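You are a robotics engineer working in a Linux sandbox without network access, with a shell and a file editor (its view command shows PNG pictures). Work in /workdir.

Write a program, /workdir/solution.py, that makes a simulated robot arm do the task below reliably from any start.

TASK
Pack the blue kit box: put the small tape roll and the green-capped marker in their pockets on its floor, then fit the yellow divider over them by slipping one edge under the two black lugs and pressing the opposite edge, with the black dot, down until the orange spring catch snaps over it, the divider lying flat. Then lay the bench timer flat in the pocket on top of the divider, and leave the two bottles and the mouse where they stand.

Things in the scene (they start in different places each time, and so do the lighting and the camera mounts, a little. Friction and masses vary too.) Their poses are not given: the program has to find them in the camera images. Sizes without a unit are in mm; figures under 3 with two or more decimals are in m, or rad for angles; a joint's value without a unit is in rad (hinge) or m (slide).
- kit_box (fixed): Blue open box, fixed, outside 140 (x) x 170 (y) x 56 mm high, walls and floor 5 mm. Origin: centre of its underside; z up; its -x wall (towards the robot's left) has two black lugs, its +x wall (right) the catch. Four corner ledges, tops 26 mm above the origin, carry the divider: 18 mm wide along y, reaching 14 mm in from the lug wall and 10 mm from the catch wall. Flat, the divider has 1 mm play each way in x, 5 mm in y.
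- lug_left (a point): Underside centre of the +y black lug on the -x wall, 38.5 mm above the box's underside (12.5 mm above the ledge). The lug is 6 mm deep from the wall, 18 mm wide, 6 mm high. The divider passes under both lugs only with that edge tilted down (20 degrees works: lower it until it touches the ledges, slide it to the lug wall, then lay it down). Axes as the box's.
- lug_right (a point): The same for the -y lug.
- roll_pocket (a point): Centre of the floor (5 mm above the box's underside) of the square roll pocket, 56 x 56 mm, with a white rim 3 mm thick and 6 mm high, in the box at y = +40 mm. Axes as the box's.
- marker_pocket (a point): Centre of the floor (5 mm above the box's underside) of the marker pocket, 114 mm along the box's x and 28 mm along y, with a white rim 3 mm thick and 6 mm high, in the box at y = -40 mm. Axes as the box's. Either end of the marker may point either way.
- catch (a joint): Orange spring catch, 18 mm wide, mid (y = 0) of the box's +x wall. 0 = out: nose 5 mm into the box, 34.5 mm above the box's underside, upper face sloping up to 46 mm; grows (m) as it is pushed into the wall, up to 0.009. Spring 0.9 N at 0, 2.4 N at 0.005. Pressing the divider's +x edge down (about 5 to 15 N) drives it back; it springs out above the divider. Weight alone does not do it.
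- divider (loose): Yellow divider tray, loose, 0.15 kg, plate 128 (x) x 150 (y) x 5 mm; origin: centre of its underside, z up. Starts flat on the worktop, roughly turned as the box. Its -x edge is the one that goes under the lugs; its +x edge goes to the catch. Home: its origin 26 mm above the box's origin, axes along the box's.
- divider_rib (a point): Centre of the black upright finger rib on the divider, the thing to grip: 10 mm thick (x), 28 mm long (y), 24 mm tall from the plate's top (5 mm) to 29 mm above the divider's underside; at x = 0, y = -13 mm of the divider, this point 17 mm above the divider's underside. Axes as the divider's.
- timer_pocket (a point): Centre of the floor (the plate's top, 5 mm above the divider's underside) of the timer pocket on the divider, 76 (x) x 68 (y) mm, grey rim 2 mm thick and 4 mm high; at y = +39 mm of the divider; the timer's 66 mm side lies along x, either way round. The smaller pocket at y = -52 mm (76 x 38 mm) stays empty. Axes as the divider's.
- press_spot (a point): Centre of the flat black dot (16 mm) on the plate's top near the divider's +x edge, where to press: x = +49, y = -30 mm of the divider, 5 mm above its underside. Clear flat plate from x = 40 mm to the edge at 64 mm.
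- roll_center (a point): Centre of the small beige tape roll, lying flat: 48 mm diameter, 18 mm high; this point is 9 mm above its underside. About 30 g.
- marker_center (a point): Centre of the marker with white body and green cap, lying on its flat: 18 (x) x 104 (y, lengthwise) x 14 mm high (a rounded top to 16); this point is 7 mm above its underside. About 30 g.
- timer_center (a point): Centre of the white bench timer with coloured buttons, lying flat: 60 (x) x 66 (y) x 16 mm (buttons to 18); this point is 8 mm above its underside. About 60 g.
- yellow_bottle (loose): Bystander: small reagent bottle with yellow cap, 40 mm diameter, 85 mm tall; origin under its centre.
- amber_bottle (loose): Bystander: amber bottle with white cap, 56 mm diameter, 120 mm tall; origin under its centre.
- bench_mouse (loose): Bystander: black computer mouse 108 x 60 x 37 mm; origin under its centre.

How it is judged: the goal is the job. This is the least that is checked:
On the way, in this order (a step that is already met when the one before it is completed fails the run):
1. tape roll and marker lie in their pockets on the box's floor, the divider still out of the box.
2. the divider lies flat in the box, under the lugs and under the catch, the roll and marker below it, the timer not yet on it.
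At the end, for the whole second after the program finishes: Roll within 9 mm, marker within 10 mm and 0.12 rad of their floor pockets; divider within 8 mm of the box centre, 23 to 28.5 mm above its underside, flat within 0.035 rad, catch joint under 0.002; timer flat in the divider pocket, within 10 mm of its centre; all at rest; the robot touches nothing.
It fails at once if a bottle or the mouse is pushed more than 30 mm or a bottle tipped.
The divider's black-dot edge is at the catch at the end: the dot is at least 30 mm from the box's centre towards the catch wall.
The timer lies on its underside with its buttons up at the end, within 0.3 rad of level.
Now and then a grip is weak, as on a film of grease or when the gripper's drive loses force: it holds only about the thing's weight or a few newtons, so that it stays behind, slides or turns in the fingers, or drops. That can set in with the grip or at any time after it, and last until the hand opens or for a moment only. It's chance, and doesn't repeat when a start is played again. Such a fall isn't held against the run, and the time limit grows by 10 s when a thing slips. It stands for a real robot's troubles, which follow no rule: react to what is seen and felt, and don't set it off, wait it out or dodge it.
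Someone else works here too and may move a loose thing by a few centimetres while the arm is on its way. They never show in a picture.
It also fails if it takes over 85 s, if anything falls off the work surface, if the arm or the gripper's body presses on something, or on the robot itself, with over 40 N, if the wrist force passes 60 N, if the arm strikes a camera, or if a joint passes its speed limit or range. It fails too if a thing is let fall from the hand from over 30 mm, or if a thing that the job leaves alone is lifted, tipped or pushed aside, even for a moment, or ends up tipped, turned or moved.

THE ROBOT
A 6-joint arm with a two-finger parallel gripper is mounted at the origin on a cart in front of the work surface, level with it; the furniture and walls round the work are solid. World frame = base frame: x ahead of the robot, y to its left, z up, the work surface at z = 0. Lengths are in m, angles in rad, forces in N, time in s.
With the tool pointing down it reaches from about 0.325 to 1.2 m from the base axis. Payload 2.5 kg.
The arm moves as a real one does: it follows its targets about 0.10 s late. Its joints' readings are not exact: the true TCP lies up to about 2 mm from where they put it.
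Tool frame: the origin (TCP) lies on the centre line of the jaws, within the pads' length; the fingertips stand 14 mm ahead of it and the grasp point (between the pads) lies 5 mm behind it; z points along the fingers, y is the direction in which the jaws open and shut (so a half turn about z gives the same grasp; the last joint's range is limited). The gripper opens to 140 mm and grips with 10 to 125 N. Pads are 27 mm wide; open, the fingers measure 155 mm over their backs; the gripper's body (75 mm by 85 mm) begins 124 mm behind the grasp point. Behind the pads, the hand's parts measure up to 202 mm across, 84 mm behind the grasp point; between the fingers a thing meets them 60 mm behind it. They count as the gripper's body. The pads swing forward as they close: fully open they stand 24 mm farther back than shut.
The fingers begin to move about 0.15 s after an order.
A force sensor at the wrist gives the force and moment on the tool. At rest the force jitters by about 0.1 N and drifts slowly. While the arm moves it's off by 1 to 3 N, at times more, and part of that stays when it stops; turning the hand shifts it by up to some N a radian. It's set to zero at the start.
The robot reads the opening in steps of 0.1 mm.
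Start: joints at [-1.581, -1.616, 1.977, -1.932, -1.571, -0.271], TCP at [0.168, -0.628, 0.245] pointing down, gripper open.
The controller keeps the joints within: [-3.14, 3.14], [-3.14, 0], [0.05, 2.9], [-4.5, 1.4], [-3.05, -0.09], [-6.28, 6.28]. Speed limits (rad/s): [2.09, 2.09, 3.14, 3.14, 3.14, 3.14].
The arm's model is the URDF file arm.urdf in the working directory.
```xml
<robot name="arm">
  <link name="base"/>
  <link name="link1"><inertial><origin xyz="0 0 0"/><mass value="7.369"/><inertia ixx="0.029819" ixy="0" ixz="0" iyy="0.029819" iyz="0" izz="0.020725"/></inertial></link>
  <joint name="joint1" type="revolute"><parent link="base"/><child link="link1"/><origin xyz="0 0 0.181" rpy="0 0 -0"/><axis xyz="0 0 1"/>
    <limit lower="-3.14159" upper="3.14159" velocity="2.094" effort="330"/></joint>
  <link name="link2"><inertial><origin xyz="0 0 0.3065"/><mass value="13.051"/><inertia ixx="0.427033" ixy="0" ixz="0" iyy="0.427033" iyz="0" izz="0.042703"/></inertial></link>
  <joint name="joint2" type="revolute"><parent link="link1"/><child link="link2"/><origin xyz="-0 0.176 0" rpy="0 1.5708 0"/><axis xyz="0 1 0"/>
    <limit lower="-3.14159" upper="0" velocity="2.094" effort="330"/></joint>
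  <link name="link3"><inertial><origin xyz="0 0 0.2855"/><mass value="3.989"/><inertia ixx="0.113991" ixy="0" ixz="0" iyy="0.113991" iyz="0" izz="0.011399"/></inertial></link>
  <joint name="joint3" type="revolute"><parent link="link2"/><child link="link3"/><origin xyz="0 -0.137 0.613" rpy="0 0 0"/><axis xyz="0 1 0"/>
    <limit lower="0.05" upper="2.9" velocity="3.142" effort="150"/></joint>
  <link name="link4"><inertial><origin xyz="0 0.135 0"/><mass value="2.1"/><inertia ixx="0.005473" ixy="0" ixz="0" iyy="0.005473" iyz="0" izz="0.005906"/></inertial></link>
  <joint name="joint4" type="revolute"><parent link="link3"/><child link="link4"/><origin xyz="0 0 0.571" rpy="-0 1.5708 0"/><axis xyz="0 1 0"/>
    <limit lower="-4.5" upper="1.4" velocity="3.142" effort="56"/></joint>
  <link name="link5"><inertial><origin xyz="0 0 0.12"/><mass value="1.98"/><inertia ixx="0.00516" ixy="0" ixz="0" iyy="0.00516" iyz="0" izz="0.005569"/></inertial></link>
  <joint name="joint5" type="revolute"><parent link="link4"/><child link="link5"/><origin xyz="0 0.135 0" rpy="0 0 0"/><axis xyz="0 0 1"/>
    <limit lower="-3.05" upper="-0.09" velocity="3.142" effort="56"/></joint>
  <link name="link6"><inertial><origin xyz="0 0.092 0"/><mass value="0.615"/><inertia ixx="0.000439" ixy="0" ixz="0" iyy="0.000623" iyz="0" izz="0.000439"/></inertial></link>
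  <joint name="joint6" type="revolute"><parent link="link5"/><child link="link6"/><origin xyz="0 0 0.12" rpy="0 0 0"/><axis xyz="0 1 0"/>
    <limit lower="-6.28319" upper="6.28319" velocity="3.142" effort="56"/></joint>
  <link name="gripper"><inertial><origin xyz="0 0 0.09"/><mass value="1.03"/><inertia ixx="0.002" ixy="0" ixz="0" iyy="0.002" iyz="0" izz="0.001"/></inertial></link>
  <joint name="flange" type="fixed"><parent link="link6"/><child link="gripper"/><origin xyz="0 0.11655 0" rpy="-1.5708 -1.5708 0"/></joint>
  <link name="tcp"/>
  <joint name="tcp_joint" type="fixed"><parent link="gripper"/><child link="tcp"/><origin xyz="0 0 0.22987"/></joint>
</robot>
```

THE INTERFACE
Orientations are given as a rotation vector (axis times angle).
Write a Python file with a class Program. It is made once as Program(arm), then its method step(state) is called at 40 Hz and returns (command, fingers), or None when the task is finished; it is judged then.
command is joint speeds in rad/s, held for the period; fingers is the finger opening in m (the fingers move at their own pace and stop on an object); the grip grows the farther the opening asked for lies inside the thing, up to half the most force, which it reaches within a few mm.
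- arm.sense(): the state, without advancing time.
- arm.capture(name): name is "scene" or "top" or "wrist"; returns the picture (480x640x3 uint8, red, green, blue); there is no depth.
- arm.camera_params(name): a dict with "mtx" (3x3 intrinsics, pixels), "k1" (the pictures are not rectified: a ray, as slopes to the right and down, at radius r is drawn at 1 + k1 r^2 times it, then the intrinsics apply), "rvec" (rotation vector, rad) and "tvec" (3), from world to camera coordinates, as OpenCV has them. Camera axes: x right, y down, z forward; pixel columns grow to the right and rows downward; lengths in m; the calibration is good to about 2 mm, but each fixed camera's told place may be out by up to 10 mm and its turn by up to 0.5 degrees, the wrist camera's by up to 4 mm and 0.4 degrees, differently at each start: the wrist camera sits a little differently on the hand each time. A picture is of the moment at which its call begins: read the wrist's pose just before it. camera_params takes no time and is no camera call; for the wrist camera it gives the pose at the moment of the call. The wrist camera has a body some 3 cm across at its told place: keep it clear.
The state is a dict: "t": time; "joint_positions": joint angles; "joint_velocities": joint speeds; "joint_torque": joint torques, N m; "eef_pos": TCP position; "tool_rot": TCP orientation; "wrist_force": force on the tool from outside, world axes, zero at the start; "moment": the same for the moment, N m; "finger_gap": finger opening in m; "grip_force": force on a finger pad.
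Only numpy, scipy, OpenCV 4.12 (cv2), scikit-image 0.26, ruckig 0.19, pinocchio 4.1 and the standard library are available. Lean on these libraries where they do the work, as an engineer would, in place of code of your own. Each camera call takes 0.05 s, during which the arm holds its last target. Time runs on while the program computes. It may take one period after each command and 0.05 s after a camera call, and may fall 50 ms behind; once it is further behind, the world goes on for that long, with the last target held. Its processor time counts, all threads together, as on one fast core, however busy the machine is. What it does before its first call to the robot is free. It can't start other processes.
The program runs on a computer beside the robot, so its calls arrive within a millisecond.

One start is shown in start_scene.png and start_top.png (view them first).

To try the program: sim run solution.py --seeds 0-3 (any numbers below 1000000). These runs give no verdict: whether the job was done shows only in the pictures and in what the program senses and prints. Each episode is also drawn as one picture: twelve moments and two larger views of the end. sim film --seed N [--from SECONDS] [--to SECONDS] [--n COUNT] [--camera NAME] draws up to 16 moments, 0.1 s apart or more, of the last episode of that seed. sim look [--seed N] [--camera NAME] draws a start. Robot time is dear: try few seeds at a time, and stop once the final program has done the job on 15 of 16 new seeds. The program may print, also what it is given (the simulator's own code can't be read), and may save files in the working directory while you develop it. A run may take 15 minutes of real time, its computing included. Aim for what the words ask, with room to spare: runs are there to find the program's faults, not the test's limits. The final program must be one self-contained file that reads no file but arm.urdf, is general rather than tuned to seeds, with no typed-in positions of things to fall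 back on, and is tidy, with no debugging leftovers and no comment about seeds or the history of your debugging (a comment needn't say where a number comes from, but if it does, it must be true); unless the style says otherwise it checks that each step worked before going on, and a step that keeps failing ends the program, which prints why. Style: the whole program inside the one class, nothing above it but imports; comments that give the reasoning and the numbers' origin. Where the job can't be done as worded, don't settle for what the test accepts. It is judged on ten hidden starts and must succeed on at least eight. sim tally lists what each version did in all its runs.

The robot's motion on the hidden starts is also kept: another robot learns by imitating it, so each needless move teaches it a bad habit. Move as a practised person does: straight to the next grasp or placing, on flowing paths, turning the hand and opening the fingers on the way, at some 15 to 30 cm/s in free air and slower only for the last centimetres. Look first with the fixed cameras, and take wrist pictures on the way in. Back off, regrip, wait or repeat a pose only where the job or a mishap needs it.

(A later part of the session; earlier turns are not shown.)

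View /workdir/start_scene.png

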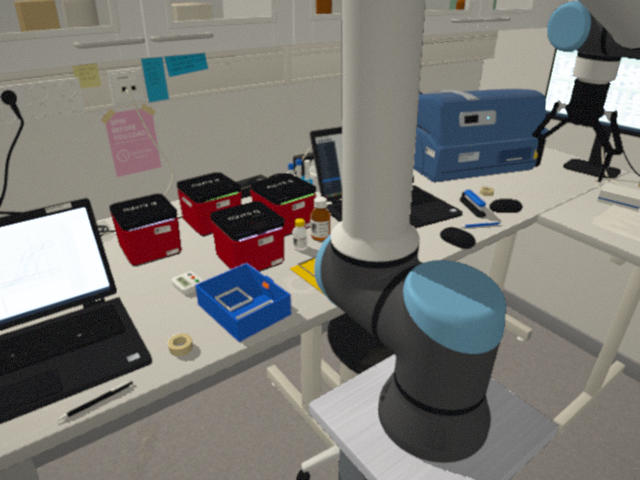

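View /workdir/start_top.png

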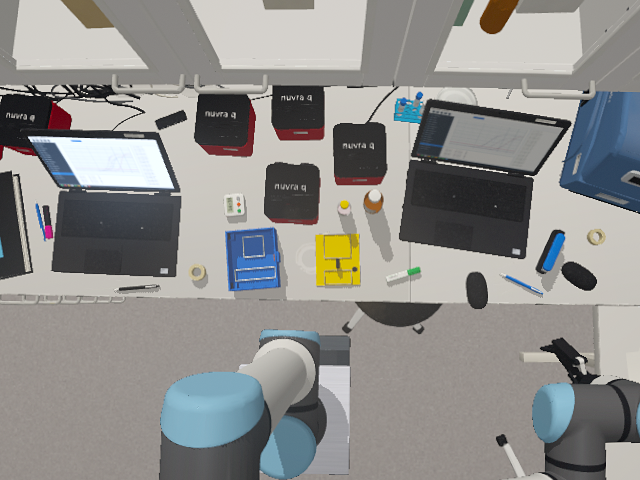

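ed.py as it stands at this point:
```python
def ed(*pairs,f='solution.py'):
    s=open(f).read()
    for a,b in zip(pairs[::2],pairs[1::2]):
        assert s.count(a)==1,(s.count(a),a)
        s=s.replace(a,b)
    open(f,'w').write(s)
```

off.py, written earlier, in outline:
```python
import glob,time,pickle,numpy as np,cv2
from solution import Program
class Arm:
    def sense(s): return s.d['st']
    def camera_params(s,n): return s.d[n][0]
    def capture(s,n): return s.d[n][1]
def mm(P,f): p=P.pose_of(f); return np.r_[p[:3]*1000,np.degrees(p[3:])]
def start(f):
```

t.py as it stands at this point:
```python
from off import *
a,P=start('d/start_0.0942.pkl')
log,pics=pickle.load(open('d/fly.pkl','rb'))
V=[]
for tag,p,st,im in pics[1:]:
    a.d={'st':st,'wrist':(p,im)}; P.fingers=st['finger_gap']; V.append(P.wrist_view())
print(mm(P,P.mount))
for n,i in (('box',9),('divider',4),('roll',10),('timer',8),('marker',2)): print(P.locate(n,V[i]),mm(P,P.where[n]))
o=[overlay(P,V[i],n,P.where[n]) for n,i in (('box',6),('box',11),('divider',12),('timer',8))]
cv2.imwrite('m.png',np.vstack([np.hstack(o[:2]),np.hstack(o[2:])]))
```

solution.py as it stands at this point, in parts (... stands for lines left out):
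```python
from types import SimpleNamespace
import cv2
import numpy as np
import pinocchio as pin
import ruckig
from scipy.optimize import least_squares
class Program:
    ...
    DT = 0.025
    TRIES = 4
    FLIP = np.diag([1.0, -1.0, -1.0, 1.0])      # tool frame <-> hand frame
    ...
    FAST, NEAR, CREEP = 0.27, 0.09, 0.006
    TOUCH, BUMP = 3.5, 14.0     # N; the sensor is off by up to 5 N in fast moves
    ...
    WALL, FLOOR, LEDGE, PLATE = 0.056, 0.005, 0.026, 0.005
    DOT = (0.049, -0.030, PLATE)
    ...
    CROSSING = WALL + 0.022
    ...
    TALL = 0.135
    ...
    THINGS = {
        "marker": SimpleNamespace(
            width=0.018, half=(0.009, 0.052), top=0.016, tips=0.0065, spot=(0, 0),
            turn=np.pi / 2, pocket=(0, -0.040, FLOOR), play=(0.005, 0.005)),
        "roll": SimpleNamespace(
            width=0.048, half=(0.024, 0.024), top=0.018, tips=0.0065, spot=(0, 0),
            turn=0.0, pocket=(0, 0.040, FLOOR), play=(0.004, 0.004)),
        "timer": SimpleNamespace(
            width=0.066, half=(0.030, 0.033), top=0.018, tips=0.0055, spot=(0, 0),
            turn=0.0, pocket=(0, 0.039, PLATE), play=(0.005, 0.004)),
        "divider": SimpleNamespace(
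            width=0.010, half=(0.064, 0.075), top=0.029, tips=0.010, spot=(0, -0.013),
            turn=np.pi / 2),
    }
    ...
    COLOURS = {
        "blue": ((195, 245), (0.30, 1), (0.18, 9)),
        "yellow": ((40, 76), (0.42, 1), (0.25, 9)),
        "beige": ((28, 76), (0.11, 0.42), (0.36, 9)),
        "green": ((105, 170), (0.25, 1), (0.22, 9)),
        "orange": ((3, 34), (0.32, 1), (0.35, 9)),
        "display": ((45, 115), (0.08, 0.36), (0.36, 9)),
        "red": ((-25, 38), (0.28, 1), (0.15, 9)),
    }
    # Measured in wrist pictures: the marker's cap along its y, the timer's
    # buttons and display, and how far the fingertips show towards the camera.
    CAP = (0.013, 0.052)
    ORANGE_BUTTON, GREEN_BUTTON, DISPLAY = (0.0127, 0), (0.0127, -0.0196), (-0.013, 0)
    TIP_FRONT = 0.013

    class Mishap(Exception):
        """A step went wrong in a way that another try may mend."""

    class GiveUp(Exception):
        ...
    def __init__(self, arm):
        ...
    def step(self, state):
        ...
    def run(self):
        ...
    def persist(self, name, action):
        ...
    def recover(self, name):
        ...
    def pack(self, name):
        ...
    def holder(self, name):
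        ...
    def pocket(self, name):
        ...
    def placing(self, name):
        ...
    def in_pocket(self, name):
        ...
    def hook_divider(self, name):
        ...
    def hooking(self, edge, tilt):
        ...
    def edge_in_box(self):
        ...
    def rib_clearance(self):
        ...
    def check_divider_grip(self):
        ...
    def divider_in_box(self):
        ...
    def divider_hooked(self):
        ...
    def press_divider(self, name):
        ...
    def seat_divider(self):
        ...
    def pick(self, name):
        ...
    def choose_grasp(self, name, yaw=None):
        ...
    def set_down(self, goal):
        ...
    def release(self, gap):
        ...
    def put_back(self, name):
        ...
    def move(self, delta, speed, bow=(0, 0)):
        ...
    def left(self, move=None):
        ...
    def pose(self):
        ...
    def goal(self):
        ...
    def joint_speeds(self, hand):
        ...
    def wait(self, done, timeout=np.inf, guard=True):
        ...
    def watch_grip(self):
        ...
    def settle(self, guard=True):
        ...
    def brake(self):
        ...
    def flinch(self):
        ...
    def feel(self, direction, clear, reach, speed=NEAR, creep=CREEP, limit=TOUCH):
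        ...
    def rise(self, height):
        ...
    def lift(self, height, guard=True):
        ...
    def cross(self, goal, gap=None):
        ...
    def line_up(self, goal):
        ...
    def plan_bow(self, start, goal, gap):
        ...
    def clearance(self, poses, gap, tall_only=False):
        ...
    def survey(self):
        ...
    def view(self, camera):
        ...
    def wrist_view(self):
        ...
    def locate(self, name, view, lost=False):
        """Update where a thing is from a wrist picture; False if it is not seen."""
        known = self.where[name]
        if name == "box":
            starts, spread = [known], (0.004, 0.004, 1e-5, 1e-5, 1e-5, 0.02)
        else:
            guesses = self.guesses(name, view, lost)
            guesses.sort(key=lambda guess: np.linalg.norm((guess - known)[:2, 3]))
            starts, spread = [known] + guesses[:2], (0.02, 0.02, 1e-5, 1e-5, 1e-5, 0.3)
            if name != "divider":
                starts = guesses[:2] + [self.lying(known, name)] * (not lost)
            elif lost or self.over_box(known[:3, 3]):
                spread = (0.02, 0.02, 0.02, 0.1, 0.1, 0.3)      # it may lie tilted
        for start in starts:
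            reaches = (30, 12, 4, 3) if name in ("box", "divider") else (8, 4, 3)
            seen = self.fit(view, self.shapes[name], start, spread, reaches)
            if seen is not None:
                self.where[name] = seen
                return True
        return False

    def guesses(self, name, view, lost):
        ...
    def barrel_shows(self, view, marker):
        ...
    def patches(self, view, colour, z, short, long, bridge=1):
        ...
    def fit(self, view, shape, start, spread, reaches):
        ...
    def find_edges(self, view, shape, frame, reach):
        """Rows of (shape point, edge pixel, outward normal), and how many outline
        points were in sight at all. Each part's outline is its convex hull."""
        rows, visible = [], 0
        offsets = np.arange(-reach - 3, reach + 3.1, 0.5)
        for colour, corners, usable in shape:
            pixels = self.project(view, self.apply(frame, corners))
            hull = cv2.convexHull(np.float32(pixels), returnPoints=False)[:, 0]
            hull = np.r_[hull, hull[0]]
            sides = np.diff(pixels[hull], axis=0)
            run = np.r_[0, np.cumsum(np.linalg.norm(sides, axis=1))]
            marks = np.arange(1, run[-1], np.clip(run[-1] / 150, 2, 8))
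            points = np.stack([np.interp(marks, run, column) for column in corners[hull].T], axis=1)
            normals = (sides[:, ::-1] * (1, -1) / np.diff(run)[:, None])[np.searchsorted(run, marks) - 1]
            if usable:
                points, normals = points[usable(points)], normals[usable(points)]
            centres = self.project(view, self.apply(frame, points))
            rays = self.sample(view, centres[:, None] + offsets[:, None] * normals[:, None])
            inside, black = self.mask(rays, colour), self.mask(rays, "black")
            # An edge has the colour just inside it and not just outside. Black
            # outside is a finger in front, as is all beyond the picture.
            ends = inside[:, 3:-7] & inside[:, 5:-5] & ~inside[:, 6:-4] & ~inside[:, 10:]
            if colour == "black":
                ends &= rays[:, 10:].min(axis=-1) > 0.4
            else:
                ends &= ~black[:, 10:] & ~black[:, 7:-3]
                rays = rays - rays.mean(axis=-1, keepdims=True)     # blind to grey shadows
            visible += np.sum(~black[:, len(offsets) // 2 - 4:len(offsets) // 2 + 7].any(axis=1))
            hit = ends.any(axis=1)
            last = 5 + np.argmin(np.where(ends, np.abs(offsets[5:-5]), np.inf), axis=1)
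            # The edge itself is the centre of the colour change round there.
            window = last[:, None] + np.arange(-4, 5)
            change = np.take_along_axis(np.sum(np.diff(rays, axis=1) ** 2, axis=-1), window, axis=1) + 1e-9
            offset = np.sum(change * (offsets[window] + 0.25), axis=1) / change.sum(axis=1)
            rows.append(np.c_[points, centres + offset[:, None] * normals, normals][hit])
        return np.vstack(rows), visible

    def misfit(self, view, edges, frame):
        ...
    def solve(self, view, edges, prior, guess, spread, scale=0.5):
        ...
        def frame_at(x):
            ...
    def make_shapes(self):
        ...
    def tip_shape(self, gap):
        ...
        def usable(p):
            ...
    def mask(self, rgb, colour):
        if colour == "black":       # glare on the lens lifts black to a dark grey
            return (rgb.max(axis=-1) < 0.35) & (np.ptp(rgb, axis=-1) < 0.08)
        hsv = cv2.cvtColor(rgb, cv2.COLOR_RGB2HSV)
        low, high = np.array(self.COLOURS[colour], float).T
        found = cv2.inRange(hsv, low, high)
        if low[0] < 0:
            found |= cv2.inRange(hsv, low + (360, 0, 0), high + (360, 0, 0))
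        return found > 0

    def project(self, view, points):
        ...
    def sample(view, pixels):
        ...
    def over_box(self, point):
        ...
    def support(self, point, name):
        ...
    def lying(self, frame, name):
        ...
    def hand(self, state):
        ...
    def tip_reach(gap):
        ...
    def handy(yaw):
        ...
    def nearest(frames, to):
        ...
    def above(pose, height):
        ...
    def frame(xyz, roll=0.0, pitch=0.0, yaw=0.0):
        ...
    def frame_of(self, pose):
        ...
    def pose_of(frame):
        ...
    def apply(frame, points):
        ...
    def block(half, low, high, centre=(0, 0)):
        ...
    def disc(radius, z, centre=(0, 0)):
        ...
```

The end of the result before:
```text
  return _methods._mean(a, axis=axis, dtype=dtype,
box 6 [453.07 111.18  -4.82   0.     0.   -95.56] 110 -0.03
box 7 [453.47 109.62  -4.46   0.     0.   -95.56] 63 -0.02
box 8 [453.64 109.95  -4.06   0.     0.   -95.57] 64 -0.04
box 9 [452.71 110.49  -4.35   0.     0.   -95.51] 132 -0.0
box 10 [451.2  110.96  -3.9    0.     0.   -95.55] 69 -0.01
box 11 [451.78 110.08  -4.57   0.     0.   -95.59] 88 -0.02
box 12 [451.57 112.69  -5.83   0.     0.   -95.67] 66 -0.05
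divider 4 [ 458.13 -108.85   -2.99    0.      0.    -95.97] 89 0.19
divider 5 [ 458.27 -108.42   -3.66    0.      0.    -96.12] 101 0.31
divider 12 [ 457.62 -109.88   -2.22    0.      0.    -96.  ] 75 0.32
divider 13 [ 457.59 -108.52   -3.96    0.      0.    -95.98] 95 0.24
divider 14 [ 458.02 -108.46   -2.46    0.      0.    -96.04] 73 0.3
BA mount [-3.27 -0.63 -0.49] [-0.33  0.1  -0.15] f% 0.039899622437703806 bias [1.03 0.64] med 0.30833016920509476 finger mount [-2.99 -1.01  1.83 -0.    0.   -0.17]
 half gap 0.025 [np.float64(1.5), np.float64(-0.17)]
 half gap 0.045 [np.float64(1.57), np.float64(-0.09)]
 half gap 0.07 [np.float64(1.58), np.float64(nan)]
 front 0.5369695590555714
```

```bash
cd /workdir; python3 - <<'E'
from ed import ed
ed('''            if colour == "black":
                ends &= rays[:, 10:].min(axis=-1) > 0.4
''','''            rays = rays ** 2.2      # undo the gamma, with which blur shifts edges to the dark side
            if colour == "black":
                ends &= rays[:, 10:].min(axis=-1) > 0.15
''')
E
python3 ba.py 2>&1 | grep -v -i -e warn -e 'ret ='
```

```text
  return _methods._mean(a, axis=axis, dtype=dtype,
box 6 [453.22 111.05  -2.26   0.     0.   -95.49] 109 0.0
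box 7 [453.5  110.23  -1.41   0.     0.   -95.54] 63 0.02
box 8 [453.65 110.44  -1.36   0.     0.   -95.55] 65 -0.04
box 9 [453.01 110.49  -1.53   0.     0.   -95.57] 132 -0.01
box 10 [452.21 111.07  -1.54   0.     0.   -95.6 ] 69 -0.02
box 11 [452.75 110.29  -1.88   0.     0.   -95.59] 88 -0.01
box 12 [451.25 112.51  -4.37   0.     0.   -95.61] 67 0.03
divider 4 [ 458.24 -108.81   -1.75    0.      0.    -96.06] 89 0.09
divider 5 [ 458.45 -108.48   -1.52    0.      0.    -96.11] 101 0.11
divider 12 [ 457.74 -109.63   -0.66    0.      0.    -96.1 ] 75 0.08
divider 13 [ 457.61 -107.97   -3.18    0.      0.    -96.04] 95 0.21
divider 14 [ 457.9  -107.52   -3.21    0.      0.    -95.98] 88 0.27
BA mount [-3.47 -0.87 -1.04] [-0.26 -0.02 -0.15] f% 0.13123009512570563 bias [0.52 0.51] med 0.3280131621110681 finger mount [-3.11 -1.16 -0.07 -0.   -0.   -0.16]
 half gap 0.025 [np.float64(0.61), np.float64(-0.37)]
 half gap 0.045 [np.float64(0.72), np.float64(-0.23)]
 half gap 0.07 [np.float64(0.82), np.float64(nan)]
 front -0.2063904590883091
```

```bash
cd /workdir; python3 - <<'E'
from ed import ed
ed('''            offset = np.sum(change * (offsets[window] + 0.25), axis=1) / change.sum(axis=1)
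''','''            offset = np.sum(change * (offsets[window] + 0.25), axis=1) / change.sum(axis=1)
            offset += 0.3           # measured: patches show this many pixels too small
''',
'(0.004, 0.004, 1e-5, 1e-5, 1e-5, 0.02)','(0.004, 0.004, 0.002, 1e-5, 1e-5, 0.02)',
'''                self.where[name] = seen
''','''                self.where[name] = seen
                if name == "box":       # its fitted height only absorbs the arm's own error
                    seen[2, 3] = 0.0
''','(0.0127, -0.0196)','(0.0127, -0.0192)')
E
cat > wrap.txt <<'E'

import pickle, time as _time
_Base = Program
class Program(_Base):
    def __init__(s, arm):
        super().__init__(arm); s.f=None; s.slow=[]
    def mm(s,f):
        p=s.pose_of(f); return np.round(np.r_[p[:3]*1000,np.degrees(p[3:])],1).tolist()
    def say(s,*a): print('   [%.2f]'%s.state['t'],*a)
    def step(s, st):
        if s.f is None:
            k='%.4f'%abs(s.arm.camera_params('top')['tvec'][0]); s.f=open('d/run_%s.pkl'%k,'wb'); print('log',k)
        r=super().step(st)
        pickle.dump(('s',st,s.pose(),s.fingers,s.held,s.force),s.f); s.f.flush()
        return r
    def view(s,cam):
        A=s.arm; real=A
        class W:
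            def sense(_): _.st=real.sense(); return _.st
            def camera_params(_,n): _.p=real.camera_params(n); return _.p
            def capture(_,n):
                im=real.capture(n); pickle.dump(('p',n,_.st,_.p,im,s.held,s.fingers,dict(s.where)),s.f); return im
        s.arm=W()
        try: return super().view(cam)
        finally: s.arm=A
    def locate(s,name,view,lost=False):
        r=super().locate(name,view,lost)
        if VERB or not r: s.say('locate',name,r,s.mm(s.where[name]),'inbox' ,s.mm(np.linalg.inv(s.where['box'])@s.where[name]) if s.over_box(s.where[name][:3,3]) and name!='box' else '')
        return r
    def feel(s,*a,**k):
        r=yield from super().feel(*a,**k)
        s.say('feel',r,'F',np.round(s.force,1),'obj' ,s.mm(np.linalg.inv(s.where['box'])@s.hand(s.state)@np.linalg.inv(s.grasp)) if s.held else s.mm(s.hand(s.state))[2], np.round(1000*s.edge_in_box(),1) if s.held=='divider' else '')
        return r
    def pick(s,n):
        yield from super().pick(n)
        if VERB: s.say('picked',n,'gap %.1f F %.0f'%(1000*s.state['finger_gap'],s.state['grip_force']),'mount',s.mm(s.mount))
    def check_divider_grip(s):
        g=s.grasp
        try: super().check_divider_grip()
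        finally: s.say('inhand',s.mm(g@np.linalg.inv(s.grasp)))
    def plan_bow(s,*a):
        r=super().plan_bow(*a)
        if r is None or np.any(r): s.say('bow',r)
        return r
E
cat > mk.sh <<'E'
(cat solution.py; echo "VERB=${1:-1}"; cat wrap.txt) > dev.py
E
sh mk.sh; sim run dev.py --seeds 2
```

```text
seed 2: ran (18.05 s)
  peaks (forces smoothed over 0.04 s; joint_speed as a share of its limit): {'wrist_N': 33.02, 'joint_speed': 0.32}
  printed:
    log 0.0942
       [1.82] locate marker True [414.8, -334.6, 0.0, 0.0, 0.0, -158.6] inbox 
       [2.33] locate marker True [414.6, -335.9, 0.0, 0.0, 0.0, -158.6] inbox 
       [3.33] picked marker gap 16.2 F 34 mount [-3.2, -1.2, -0.6, -0.0, -0.0, -0.1]
       [5.58] locate box False [461.9, 109.1, 0.0, 0.0, 0.0, -95.7] inbox 
       [6.40] feel True F [-7.   0.5 27.1] obj [0.0, -40.3, 11.0, -0.0, -0.0, -90.0] 
       [6.92] locate marker False [421.9, 113.1, 11.0, -0.0, -0.0, 174.2] inbox [0.0, -40.3, 11.0, -0.0, -0.0, -90.0]
    6.9 s, marker: it is not seen in its pocket
       [7.35] locate marker False [421.9, 113.1, 11.0, -0.0, -0.0, 174.2] inbox [0.0, -40.3, 11.0, -0.0, -0.0, -90.0]
       [8.32] locate marker False [421.9, 113.1, 11.0, -0.0, -0.0, 174.2] inbox [0.0, -40.3, 11.0, -0.0, -0.0, -90.0]
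       [9.75] locate marker True [414.2, 113.4, 5.0, 0.0, 0.0, -177.7] inbox [0.5, -47.9, 5.0, 0.0, 0.0, -82.0]
       [9.75] locate marker True [414.5, 113.3, 5.0, 0.0, 0.0, -178.3] inbox [0.5, -47.6, 5.0, 0.0, 0.0, -82.6]
       [10.95] locate marker False [414.5, 113.3, 5.0, 0.0, 0.0, -178.3] inbox [0.5, -47.6, 5.0, 0.0, 0.0, -82.6]
    10.9 s, marker: it is not where it was last seen
       [11.38] locate marker False [414.5, 113.3, 5.0, 0.0, 0.0, -178.3] inbox [0.5, -47.6, 5.0, 0.0, 0.0, -82.6]
       [12.53] locate marker False [414.5, 113.3, 5.0, 0.0, 0.0, -178.3] inbox [0.5, -47.6, 5.0, 0.0, 0.0, -82.6]
       [13.95] locate marker False [414.5, 113.3, 5.0, 0.0, 0.0, -178.3] inbox [0.5, -47.6, 5.0, 0.0, 0.0, -82.6]
       [13.95] locate marker False [420.4, 117.2, 5.0, 0.0, 0.0, -173.1] inbox [-3.9, -42.1, 5.0, 0.0, 0.0, -77.4]
    13.9 s, marker: it is not where it was last seen
       [14.62] locate marker False [420.4, 117.2, 5.0, 0.0, 0.0, -173.1] inbox [-3.9, -42.1, 5.0, 0.0, 0.0, -77.4]
       [15.12] locate marker False [420.4, 117.2, 5.0, 0.0, 0.0, -173.1] inbox [-3.9, -42.1, 5.0, 0.0, 0.0, -77.4]
       [15.50] locate marker False [420.4, 117.2, 5.0, 0.0, 0.0, -173.1] inbox [-3.9, -42.1, 5.0, 0.0, 0.0, -77.4]
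       [15.50] locate marker False [420.4, 117.2, 5.0, 0.0, 0.0, -173.1] inbox [-3.9, -42.1, 5.0, 0.0, 0.0, -77.4]
    15.5 s, marker: it is not where it was last seen
       [16.18] locate marker False [420.4, 117.2, 5.0, 0.0, 0.0, -173.1] inbox [-3.9, -42.1, 5.0, 0.0, 0.0, -77.4]
       [16.70] locate marker True [416.6, 113.2, 5.0, 0.0, -0.0, 176.7] inbox [0.5, -45.5, 5.0, 0.0, 0.0, -87.5]
    Stopped at 16.7 s: the marker went wrong 4 times
seed 2 drawn, picture: /workdir/pics/film_17_2.png
1 run
```

```bash
cd /workdir; cat > rp.py <<'E'
from off import *
def load(k):
    f=open(f'd/run_{k}.pkl','rb'); S=[];Pi=[]
    try:
        while 1:
            r=pickle.load(f); (S if r[0]=='s' else Pi).append(r[1:])
    except Exception: pass
    return S,Pi
def replay(k):
    S,Pi=load(k); a=Arm(); P=Program(a); P.fingers=.14
    a.d={'st':Pi[0][1],'top':Pi[0][2:4],'wrist':Pi[1][2:4]}; P.survey(); V=[]
    for n,st,p,im,held,fing,where in Pi[2:]:
        a.d={'st':st,n:(p,im)}; P.held=held; P.fingers=fing
        v=P.wrist_view() if n=='wrist' else P.view(n); v.t=st['t']; v.where=where; v.raw=im; v.held=held
        v.told=v.from_world@v.hand@np.linalg.inv(P.mount); V.append(v)
    return S,P,V
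def sheet(V,f='m.png',cols=4,sc=.75):
    o=[]
    for i,v in enumerate(V):
        im=cv2.resize(v.raw[...,::-1],None,fx=sc,fy=sc); cv2.putText(im,'%.2f'%v.t,(5,20),0,.7,(255,0,255),2); o.append(im)
    while len(o)%cols: o.append(o[0]*0)
    cv2.imwrite(f,np.vstack([np.hstack(o[i:i+cols]) for i in range(0,len(o),cols)]))
def trace(S,a,b,n=1):
    for st,p,f,h,F in S[::n]:
        if a<=st['t']<=b: print('%.3f'%st['t'],'cmd',np.r_[p[:3]*1000,np.degrees(p[3:])],'pos',st['eef_pos']*1000,'F',st['wrist_force'],'dF',F,'fing %.1f gap %.1f grip %.1f'%(f*1000,st['finger_gap']*1000,st['grip_force']),h)
E
cat > t.py <<'E'
from rp import *
S,P,V=replay('0.0942'); trace(S,2.8,3.6); trace(S,6.2,6.9)
o=[]
for i,n in ((2,'box'),(3,'marker'),(5,'marker'),(8,'marker')):
    v=V[i]; P.where=dict(v.where); f=P.where[n]
    if n=='box':
        for r in (30,12,4,3):
            e,vis=P.find_edges(v,P.shapes[n],f,r); f=P.solve(v,e,P.where[n],f,(.004,.004,.002,0,0,.02)+np.full(6,1e-6),max(r/6,.5)); print(mm(P,f),len(e),vis)
    else:
        g=P.guesses(n,v,True); print([mm(P,x) for x in g]); f=g[0] if g else f
    o.append(overlay(P,v,n,f,6))
cv2.imwrite('m.png',np.vstack([np.hstack(o[:2]),np.hstack(o[2:])]))
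E
python3 t.py
```

View /workdir/m.png

```text
2.800 cmd [ 414.6 -335.9   22.4    0.     0.   -68.6] pos [ 414.6 -335.9   31. ] F [-0.6 -0.1 -1.3] dF [-0.6 -0.4 -1.2] fing 42.0 gap 42.0 grip 0.0 None
2.825 cmd [ 414.6 -335.9   21.5    0.     0.   -68.6] pos [ 414.6 -335.9   28.9] F [-1.3 -0.2 -1.3] dF [-1.3 -0.5 -1.1] fing 42.0 gap 42.0 grip 0.0 None
2.850 cmd [ 414.6 -335.9   20.9    0.     0.   -68.6] pos [ 414.6 -335.9   26.9] F [-0.6  0.5 -0.7] dF [-0.5  0.3 -0.4] fing 42.0 gap 42.0 grip 0.0 None
2.875 cmd [ 414.6 -335.9   20.6    0.     0.   -68.6] pos [ 414.5 -335.8   25.2] F [-0.4  0.4 -1.1] dF [-0.2  0.1 -0.7] fing 42.0 gap 42.0 grip 0.0 None
2.900 cmd [ 414.6 -335.9   20.5    0.     0.   -68.6] pos [ 414.5 -335.8   23.8] F [-0.6  0.9 -1.2] dF [-0.4  0.5 -0.8] fing 42.0 gap 42.0 grip 0.0 None
2.925 cmd [ 414.6 -335.9   20.5    0.     0.   -68.6] pos [ 414.5 -335.7   22.6] F [-0.2  0.8 -1.1] dF [ 0.1  0.5 -0.6] fing 15.0 gap 42.0 grip 0.0 None
2.950 cmd [ 414.6 -335.9   20.5    0.     0.   -68.6] pos [ 414.4 -335.7   21.8] F [-0.1 -0.3 -0.5] dF [ 0.1 -0.7  0.1] fing 15.0 gap 42.0 grip 0.0 None
2.975 cmd [ 414.6 -335.9   20.5    0.     0.   -68.6] pos [ 414.4 -335.7   21.2] F [ 0.2 -0.2 -0.4] dF [ 0.5 -0.5  0.1] fing 15.0 gap 42.0 grip 0.0 None
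3.000 cmd [ 414.6 -335.9   20.5    0.     0.   -68.6] pos [ 414.4 -335.7   20.9] F [ 0.3 -0.2 -0.1] dF [ 0.5 -0.5  0.4] fing 15.0 gap 42.0 grip 0.0 None
3.025 cmd [ 414.6 -335.9   20.5    0.     0.   -68.6] pos [ 414.5 -335.7   20.7] F [ 0.2 -0.3 -0.4] dF [ 0.4 -0.5  0.1] fing 15.0 gap 42.0 grip 0.0 None
3.050 cmd [ 414.6 -335.9   20.5    0.     0.   -68.6] pos [ 414.5 -335.8   20.6] F [ 0.1 -0.4  0.1] dF [ 0.2 -0.6  0.6] fing 15.0 gap 42.0 grip 0.0 None
3.075 cmd [ 414.6 -335.9   20.5    0.     0.   -68.6] pos [ 414.5 -335.8   20.5] F [ 0.1 -0.3  0.1] dF [ 0.2 -0.4  0.5] fing 15.0 gap 42.0 grip 0.0 None
3.100 cmd [ 414.6 -335.9   20.5    0.     0.   -68.6] pos [ 414.5 -335.8   20.5] F [ 0.1 -0.1 -0.2] dF [ 0.1 -0.2  0.2] fing 15.0 gap 37.9 grip 0.0 None
3.125 cmd [ 414.6 -335.9   20.5    0.     0.   -68.6] pos [ 414.5 -335.8   20.5] F [ 0.1 -0.2 -0. ] dF [ 0.1 -0.2  0.3] fing 15.0 gap 32.0 grip 0.0 None
3.150 cmd [ 414.6 -335.9   20.5    0.     0.   -68.6] pos [ 414.6 -335.8   20.5] F [ 0.5 -0.2  0.1] dF [ 0.5 -0.2  0.5] fing 15.0 gap 25.9 grip 0.0 None
3.175 cmd [ 414.6 -335.9   20.5    0.     0.   -68.6] pos [ 414.6 -335.9   20.5] F [ 0.1 -0.2  0.1] dF [ 0.1 -0.2  0.4] fing 15.0 gap 19.6 grip 0.0 None
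3.200 cmd [ 414.6 -335.9   20.5    0.     0.   -68.6] pos [ 414.6 -336.    20.6] F [ 0.4 -0.6  5.4] dF [ 0.4 -0.6  5.7] fing 15.0 gap 16.6 grip 28.8 None
3.225 cmd [ 414.6 -335.9   20.5    0.     0.   -68.6] pos [ 414.7 -336.1   20.7] F [-0.3  0.3  3.4] dF [-0.4  0.3  3.1] fing 15.0 gap 16.2 grip 33.3 None
3.250 cmd [ 414.6 -335.9   20.5    0.     0.   -68.6] pos [ 414.7 -336.1   20.7] F [-0.2  0.3  3.8] dF [-0.2  0.3  3.2] fing 15.0 gap 16.2 grip 33.7 None
3.275 cmd [ 414.6 -335.9   20.5    0.     0.   -68.6] pos [ 414.7 -336.1   20.7] F [-0.3  0.4  3.6] dF [-0.3  0.4  2.6] fing 15.0 gap 16.2 grip 33.7 None
3.300 cmd [ 414.6 -335.9   20.5    0.     0.   -68.6] pos [ 414.7 -336.1   20.7] F [-0.1  0.4  3.6] dF [-0.   0.4  2.4] fing 15.0 gap 16.2 grip 33.7 None
3.325 cmd [ 414.6 -335.9   20.6    0.     0.   -68.6] pos [ 414.7 -336.1   20.7] F [-0.1  0.3  3.8] dF [-0.1  0.2  2.4] fing 15.0 gap 16.2 grip 33.7 marker
3.350 cmd [ 414.6 -335.9   20.7    0.     0.   -68.6] pos [ 414.7 -336.1   20.7] F [-0.1  0.3  3.7] dF [-0.   0.2  2. ] fing 15.0 gap 16.2 grip 33.7 marker
3.375 cmd [ 414.6 -335.9   21.     0.     0.   -68.6] pos [ 414.7 -336.1   20.7] F [-0.   0.3  3.5] dF [-0.   0.2  1.7] fing 15.0 gap 16.2 grip 33.7 marker
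3.400 cmd [ 414.6 -335.9   21.5    0.     0.   -68.6] pos [ 414.7 -336.1   20.7] F [ 0.2 -0.3  2. ] dF [ 0.2 -0.4 -0.1] fing 15.0 gap 16.2 grip 33.6 marker
3.425 cmd [ 414.6 -335.9   22.5    0.     0.   -68.6] pos [ 414.7 -336.    20.8] F [ 0.2 -0.4 -0. ] dF [ 0.2 -0.5 -2.1] fing 15.0 gap 16.2 grip 33.5 marker
3.450 cmd [ 414.6 -335.9   23.9    0.     0.   -68.6] pos [ 414.6 -335.9   20.8] F [-0.2  0.1 -0.7] dF [-0.2  0.  -2.5] fing 15.0 gap 16.2 grip 33.5 marker
3.475 cmd [ 414.6 -335.9   25.8    0.     0.   -68.6] pos [ 414.5 -335.8   21.1] F [-0.2 -0.1 -0.7] dF [-0.2 -0.1 -2.3] fing 15.0 gap 16.2 grip 33.5 marker
3.500 cmd [ 414.6 -335.9   28.2    0.     0.   -68.6] pos [ 414.5 -335.8   21.6] F [ 0.1 -0.2 -0.8] dF [ 0.1 -0.2 -2.1] fing 15.0 gap 16.2 grip 33.5 marker
3.525 cmd [ 414.6 -335.9   31.2    0.     0.   -68.6] pos [ 414.5 -335.7   22.4] F [ 0.6 -0.  -1. ] dF [ 0.6 -0.  -2.1] fing 15.0 gap 16.2 grip 33.5 marker
3.550 cmd [ 414.6 -335.9   34.6    0.     0.   -68.6] pos [ 414.4 -335.7   23.6] F [ 0.6  0.3 -1.3] dF [ 0.6  0.3 -2.3] fing 15.0 gap 16.2 grip 33.5 marker
3.575 cmd [ 414.6 -335.9   38.5    0.     0.   -68.6] pos [ 414.4 -335.6   25.3] F [ 0.7  0.4 -1. ] dF [ 0.6  0.4 -1.7] fing 15.0 gap 16.2 grip 33.5 marker
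3.600 cmd [ 414.6 -335.9   42.8    0.     0.   -68.6] pos [ 414.4 -335.6   27.4] F [-0.1 -0.1 -1.2] dF [-0.3 -0.2 -1.7] fing 15.0 gap 16.2 grip 33.5 marker
6.200 cmd [422.1 113.1  38.4   0.    0.  -95.7] pos [422.2 113.1  53.5] F [ 0.3  0.1 -0.8] dF [ 1.   0.3 -1. ] fing 15.0 gap 16.2 grip 33.5 marker
6.225 cmd [422.1 113.1  35.6   0.    0.  -95.7] pos [422.2 113.1  50.1] F [-0.6 -0.6 -0.3] dF [-0.  -0.4 -0.5] fing 15.0 gap 16.2 grip 33.5 marker
6.250 cmd [422.1 113.1  33.3   0.    0.  -95.7] pos [422.2 113.1  46.8] F [-0.7 -1.8 -0. ] dF [-0.2 -1.6 -0.1] fing 15.0 gap 16.2 grip 33.5 marker
6.275 cmd [422.1 113.1  31.4   0.    0.  -95.7] pos [422.2 113.1  43.6] F [-0.4 -2.5 -0.7] dF [ 0.2 -2.1 -0.8] fing 15.0 gap 16.2 grip 33.5 marker
6.300 cmd [422.1 113.1  30.    0.    0.  -95.7] pos [422.1 113.1  40.6] F [ 0.8 -0.9 -1. ] dF [ 1.3 -0.3 -1. ] fing 15.0 gap 16.2 grip 33.5 marker
6.325 cmd [422.1 113.1  29.    0.    0.  -95.7] pos [422.  113.1  37.8] F [-0.5 -0.1 -1.2] dF [-0.1  0.6 -1.1] fing 15.0 gap 16.2 grip 33.5 marker
6.350 cmd [422.1 113.1  28.4   0.    0.  -95.7] pos [422.1 113.1  35.3] F [-0.5  1.2 -1.1] dF [-0.1  1.8 -0.9] fing 15.0 gap 16.2 grip 33.5 marker
6.375 cmd [422.1 113.1  28.    0.    0.  -95.7] pos [422.  113.1  33.2] F [-0.5  0.2 -1.6] dF [-0.1  0.4 -1.2] fing 15.0 gap 16.2 grip 33.5 marker
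6.400 cmd [421.8 113.1  31.7  -0.    0.  -95.8] pos [421.9 113.1  31.5] F [-7.5  0.4 26.5] dF [-7.   0.5 27.1] fing 28.0 gap 16.2 grip 36.7 None
6.425 cmd [421.8 113.1  31.7  -0.    0.  -95.8] pos [422.5 113.   30.7] F [-10.2   0.9  45.8] dF [-9.1  1.  43.7] fing 28.0 gap 16.2 grip 38.3 None
6.450 cmd [421.8 113.1  31.7  -0.    0.  -95.8] pos [423.2 112.9  30.8] F [-6.8  1.2 33.1] dF [-4.8  1.2 26.6] fing 28.0 gap 16.2 grip 36.8 None
6.475 cmd [421.8 113.1  31.7  -0.    0.  -95.8] pos [423.1 113.   31.1] F [1.5 0.2 6.2] dF [ 4.1  0.1 -3. ] fing 28.0 gap 16.2 grip 34.3 None
6.500 cmd [421.8 113.1  31.7  -0.    0.  -95.8] pos [422.7 113.   31.3] F [-0.7 -1.1  0.2] dF [ 1.5 -1.2 -8.6] fing 28.0 gap 16.2 grip 33.9 None
6.525 cmd [421.8 113.1  31.7  -0.    0.  -95.8] pos [422.3 113.   31.4] F [-0.4 -1.2 -0.6] dF [ 1.6 -1.2 -8.5] fing 28.0 gap 16.2 grip 33.8 None
6.550 cmd [421.8 113.1  31.7  -0.    0.  -95.8] pos [422.1 113.1  31.5] F [-0.2 -0.7 -0.4] dF [ 1.6 -0.6 -7.5] fing 28.0 gap 16.2 grip 33.8 None
6.575 cmd [421.8 113.1  31.7  -0.    0.  -95.8] pos [422.  113.1  31.6] F [-0.3 -0.9 -0.4] dF [ 1.3 -0.7 -6.7] fing 28.0 gap 20.3 grip 0.0 None
6.600 cmd [421.8 113.1  31.8  -0.    0.  -95.8] pos [421.9 113.1  31.6] F [-0.8 -1.  -0. ] dF [ 0.8 -0.8 -5.7] fing 28.0 gap 25.8 grip 0.0 None
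6.625 cmd [421.8 113.1  32.1  -0.    0.  -95.8] pos [421.9 113.1  31.7] F [-0.6 -0.9  0.4] dF [ 0.8 -0.6 -4.7] fing 28.0 gap 27.6 grip 0.1 None
6.650 cmd [421.8 113.1  32.7  -0.    0.  -95.8] pos [421.9 113.1  31.7] F [-0.5 -0.8 -0.3] dF [ 0.9 -0.4 -4.9] fing 28.0 gap 27.9 grip 0.0 None
6.675 cmd [421.8 113.1  33.7  -0.    0.  -95.8] pos [421.9 113.1  31.8] F [-0.5 -0.6 -0.4] dF [ 0.8 -0.2 -4.6] fing 28.0 gap 28.0 grip 0.0 None
6.700 cmd [421.8 113.1  35.1  -0.    0.  -95.8] pos [421.8 113.1  31.9] F [-0.1 -0.6 -0.7] dF [ 1.1 -0.1 -4.4] fing 28.0 gap 28.0 grip 0.0 None
6.725 cmd [421.8 113.1  37.   -0.    0.  -95.8] pos [421.8 113.1  32.2] F [ 0.  -0.1 -0.9] dF [ 1.1  0.4 -4.2] fing 28.0 gap 28.0 grip 0.0 None
6.750 cmd [421.8 113.1  39.4  -0.    0.  -95.8] pos [421.7 113.1  32.8] F [ 0.5 -0.3 -0.9] dF [ 1.5  0.1 -3.7] fing 28.0 gap 28.0 grip 0.0 None
6.775 cmd [421.8 113.1  42.3  -0.    0.  -95.8] pos [421.7 113.1  33.6] F [ 0.1 -0.1 -1.3] dF [ 1.   0.3 -3.8] fing 28.0 gap 28.0 grip 0.0 None
6.800 cmd [421.8 113.1  45.7  -0.    0.  -95.8] pos [421.6 113.1  34.9] F [ 1.1 -0.1 -1.5] dF [ 1.8  0.3 -3.5] fing 28.0 gap 28.0 grip 0.0 None
6.825 cmd [421.8 113.1  49.5  -0.    0.  -95.8] pos [421.6 113.1  36.5] F [ 0.8 -0.4 -0.7] dF [ 1.3 -0.1 -2.4] fing 28.0 gap 28.0 grip 0.0 None
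6.850 cmd [421.8 113.1  53.5  -0.    0.  -95.8] pos [421.5 113.1  38.6] F [ 0.4 -0.6 -0.8] dF [ 0.8 -0.2 -2.2] fing 28.0 gap 28.0 grip 0.0 None
6.875 cmd [421.8 113.1  57.7  -0.    0.  -95.8] pos [421.5 113.1  41.2] F [ 0.3 -1.   0.6] dF [ 0.7 -0.6 -0.7] fing 28.0 gap 28.0 grip 0.0 None
6.900 cmd [421.8 113.1  62.   -0.    0.  -95.8] pos [421.5 113.1  44.2] F [-0.7 -0.9 -0.5] dF [-0.4 -0.5 -1.7] fing 28.0 gap 28.0 grip 0.0 None
[461.9 109.1  -0.    0.    0.  -95.7] 89 94
[461.9 109.1   0.    0.    0.  -95.7] 57 94
[459.5 110.4  -0.3   0.    0.  -95.7] 37 94
[456.2 110.7  -0.3   0.    0.  -95.8] 37 94
[array([ 414.5,  114.5,    5. ,    0. ,    0. , -177.4])]
[array([ 414.2,  113.9,    5. ,    0. ,    0. , -177.1])]
[array([ 414.6,  113.9,    5. ,    0. ,    0. , -177.3])]
```

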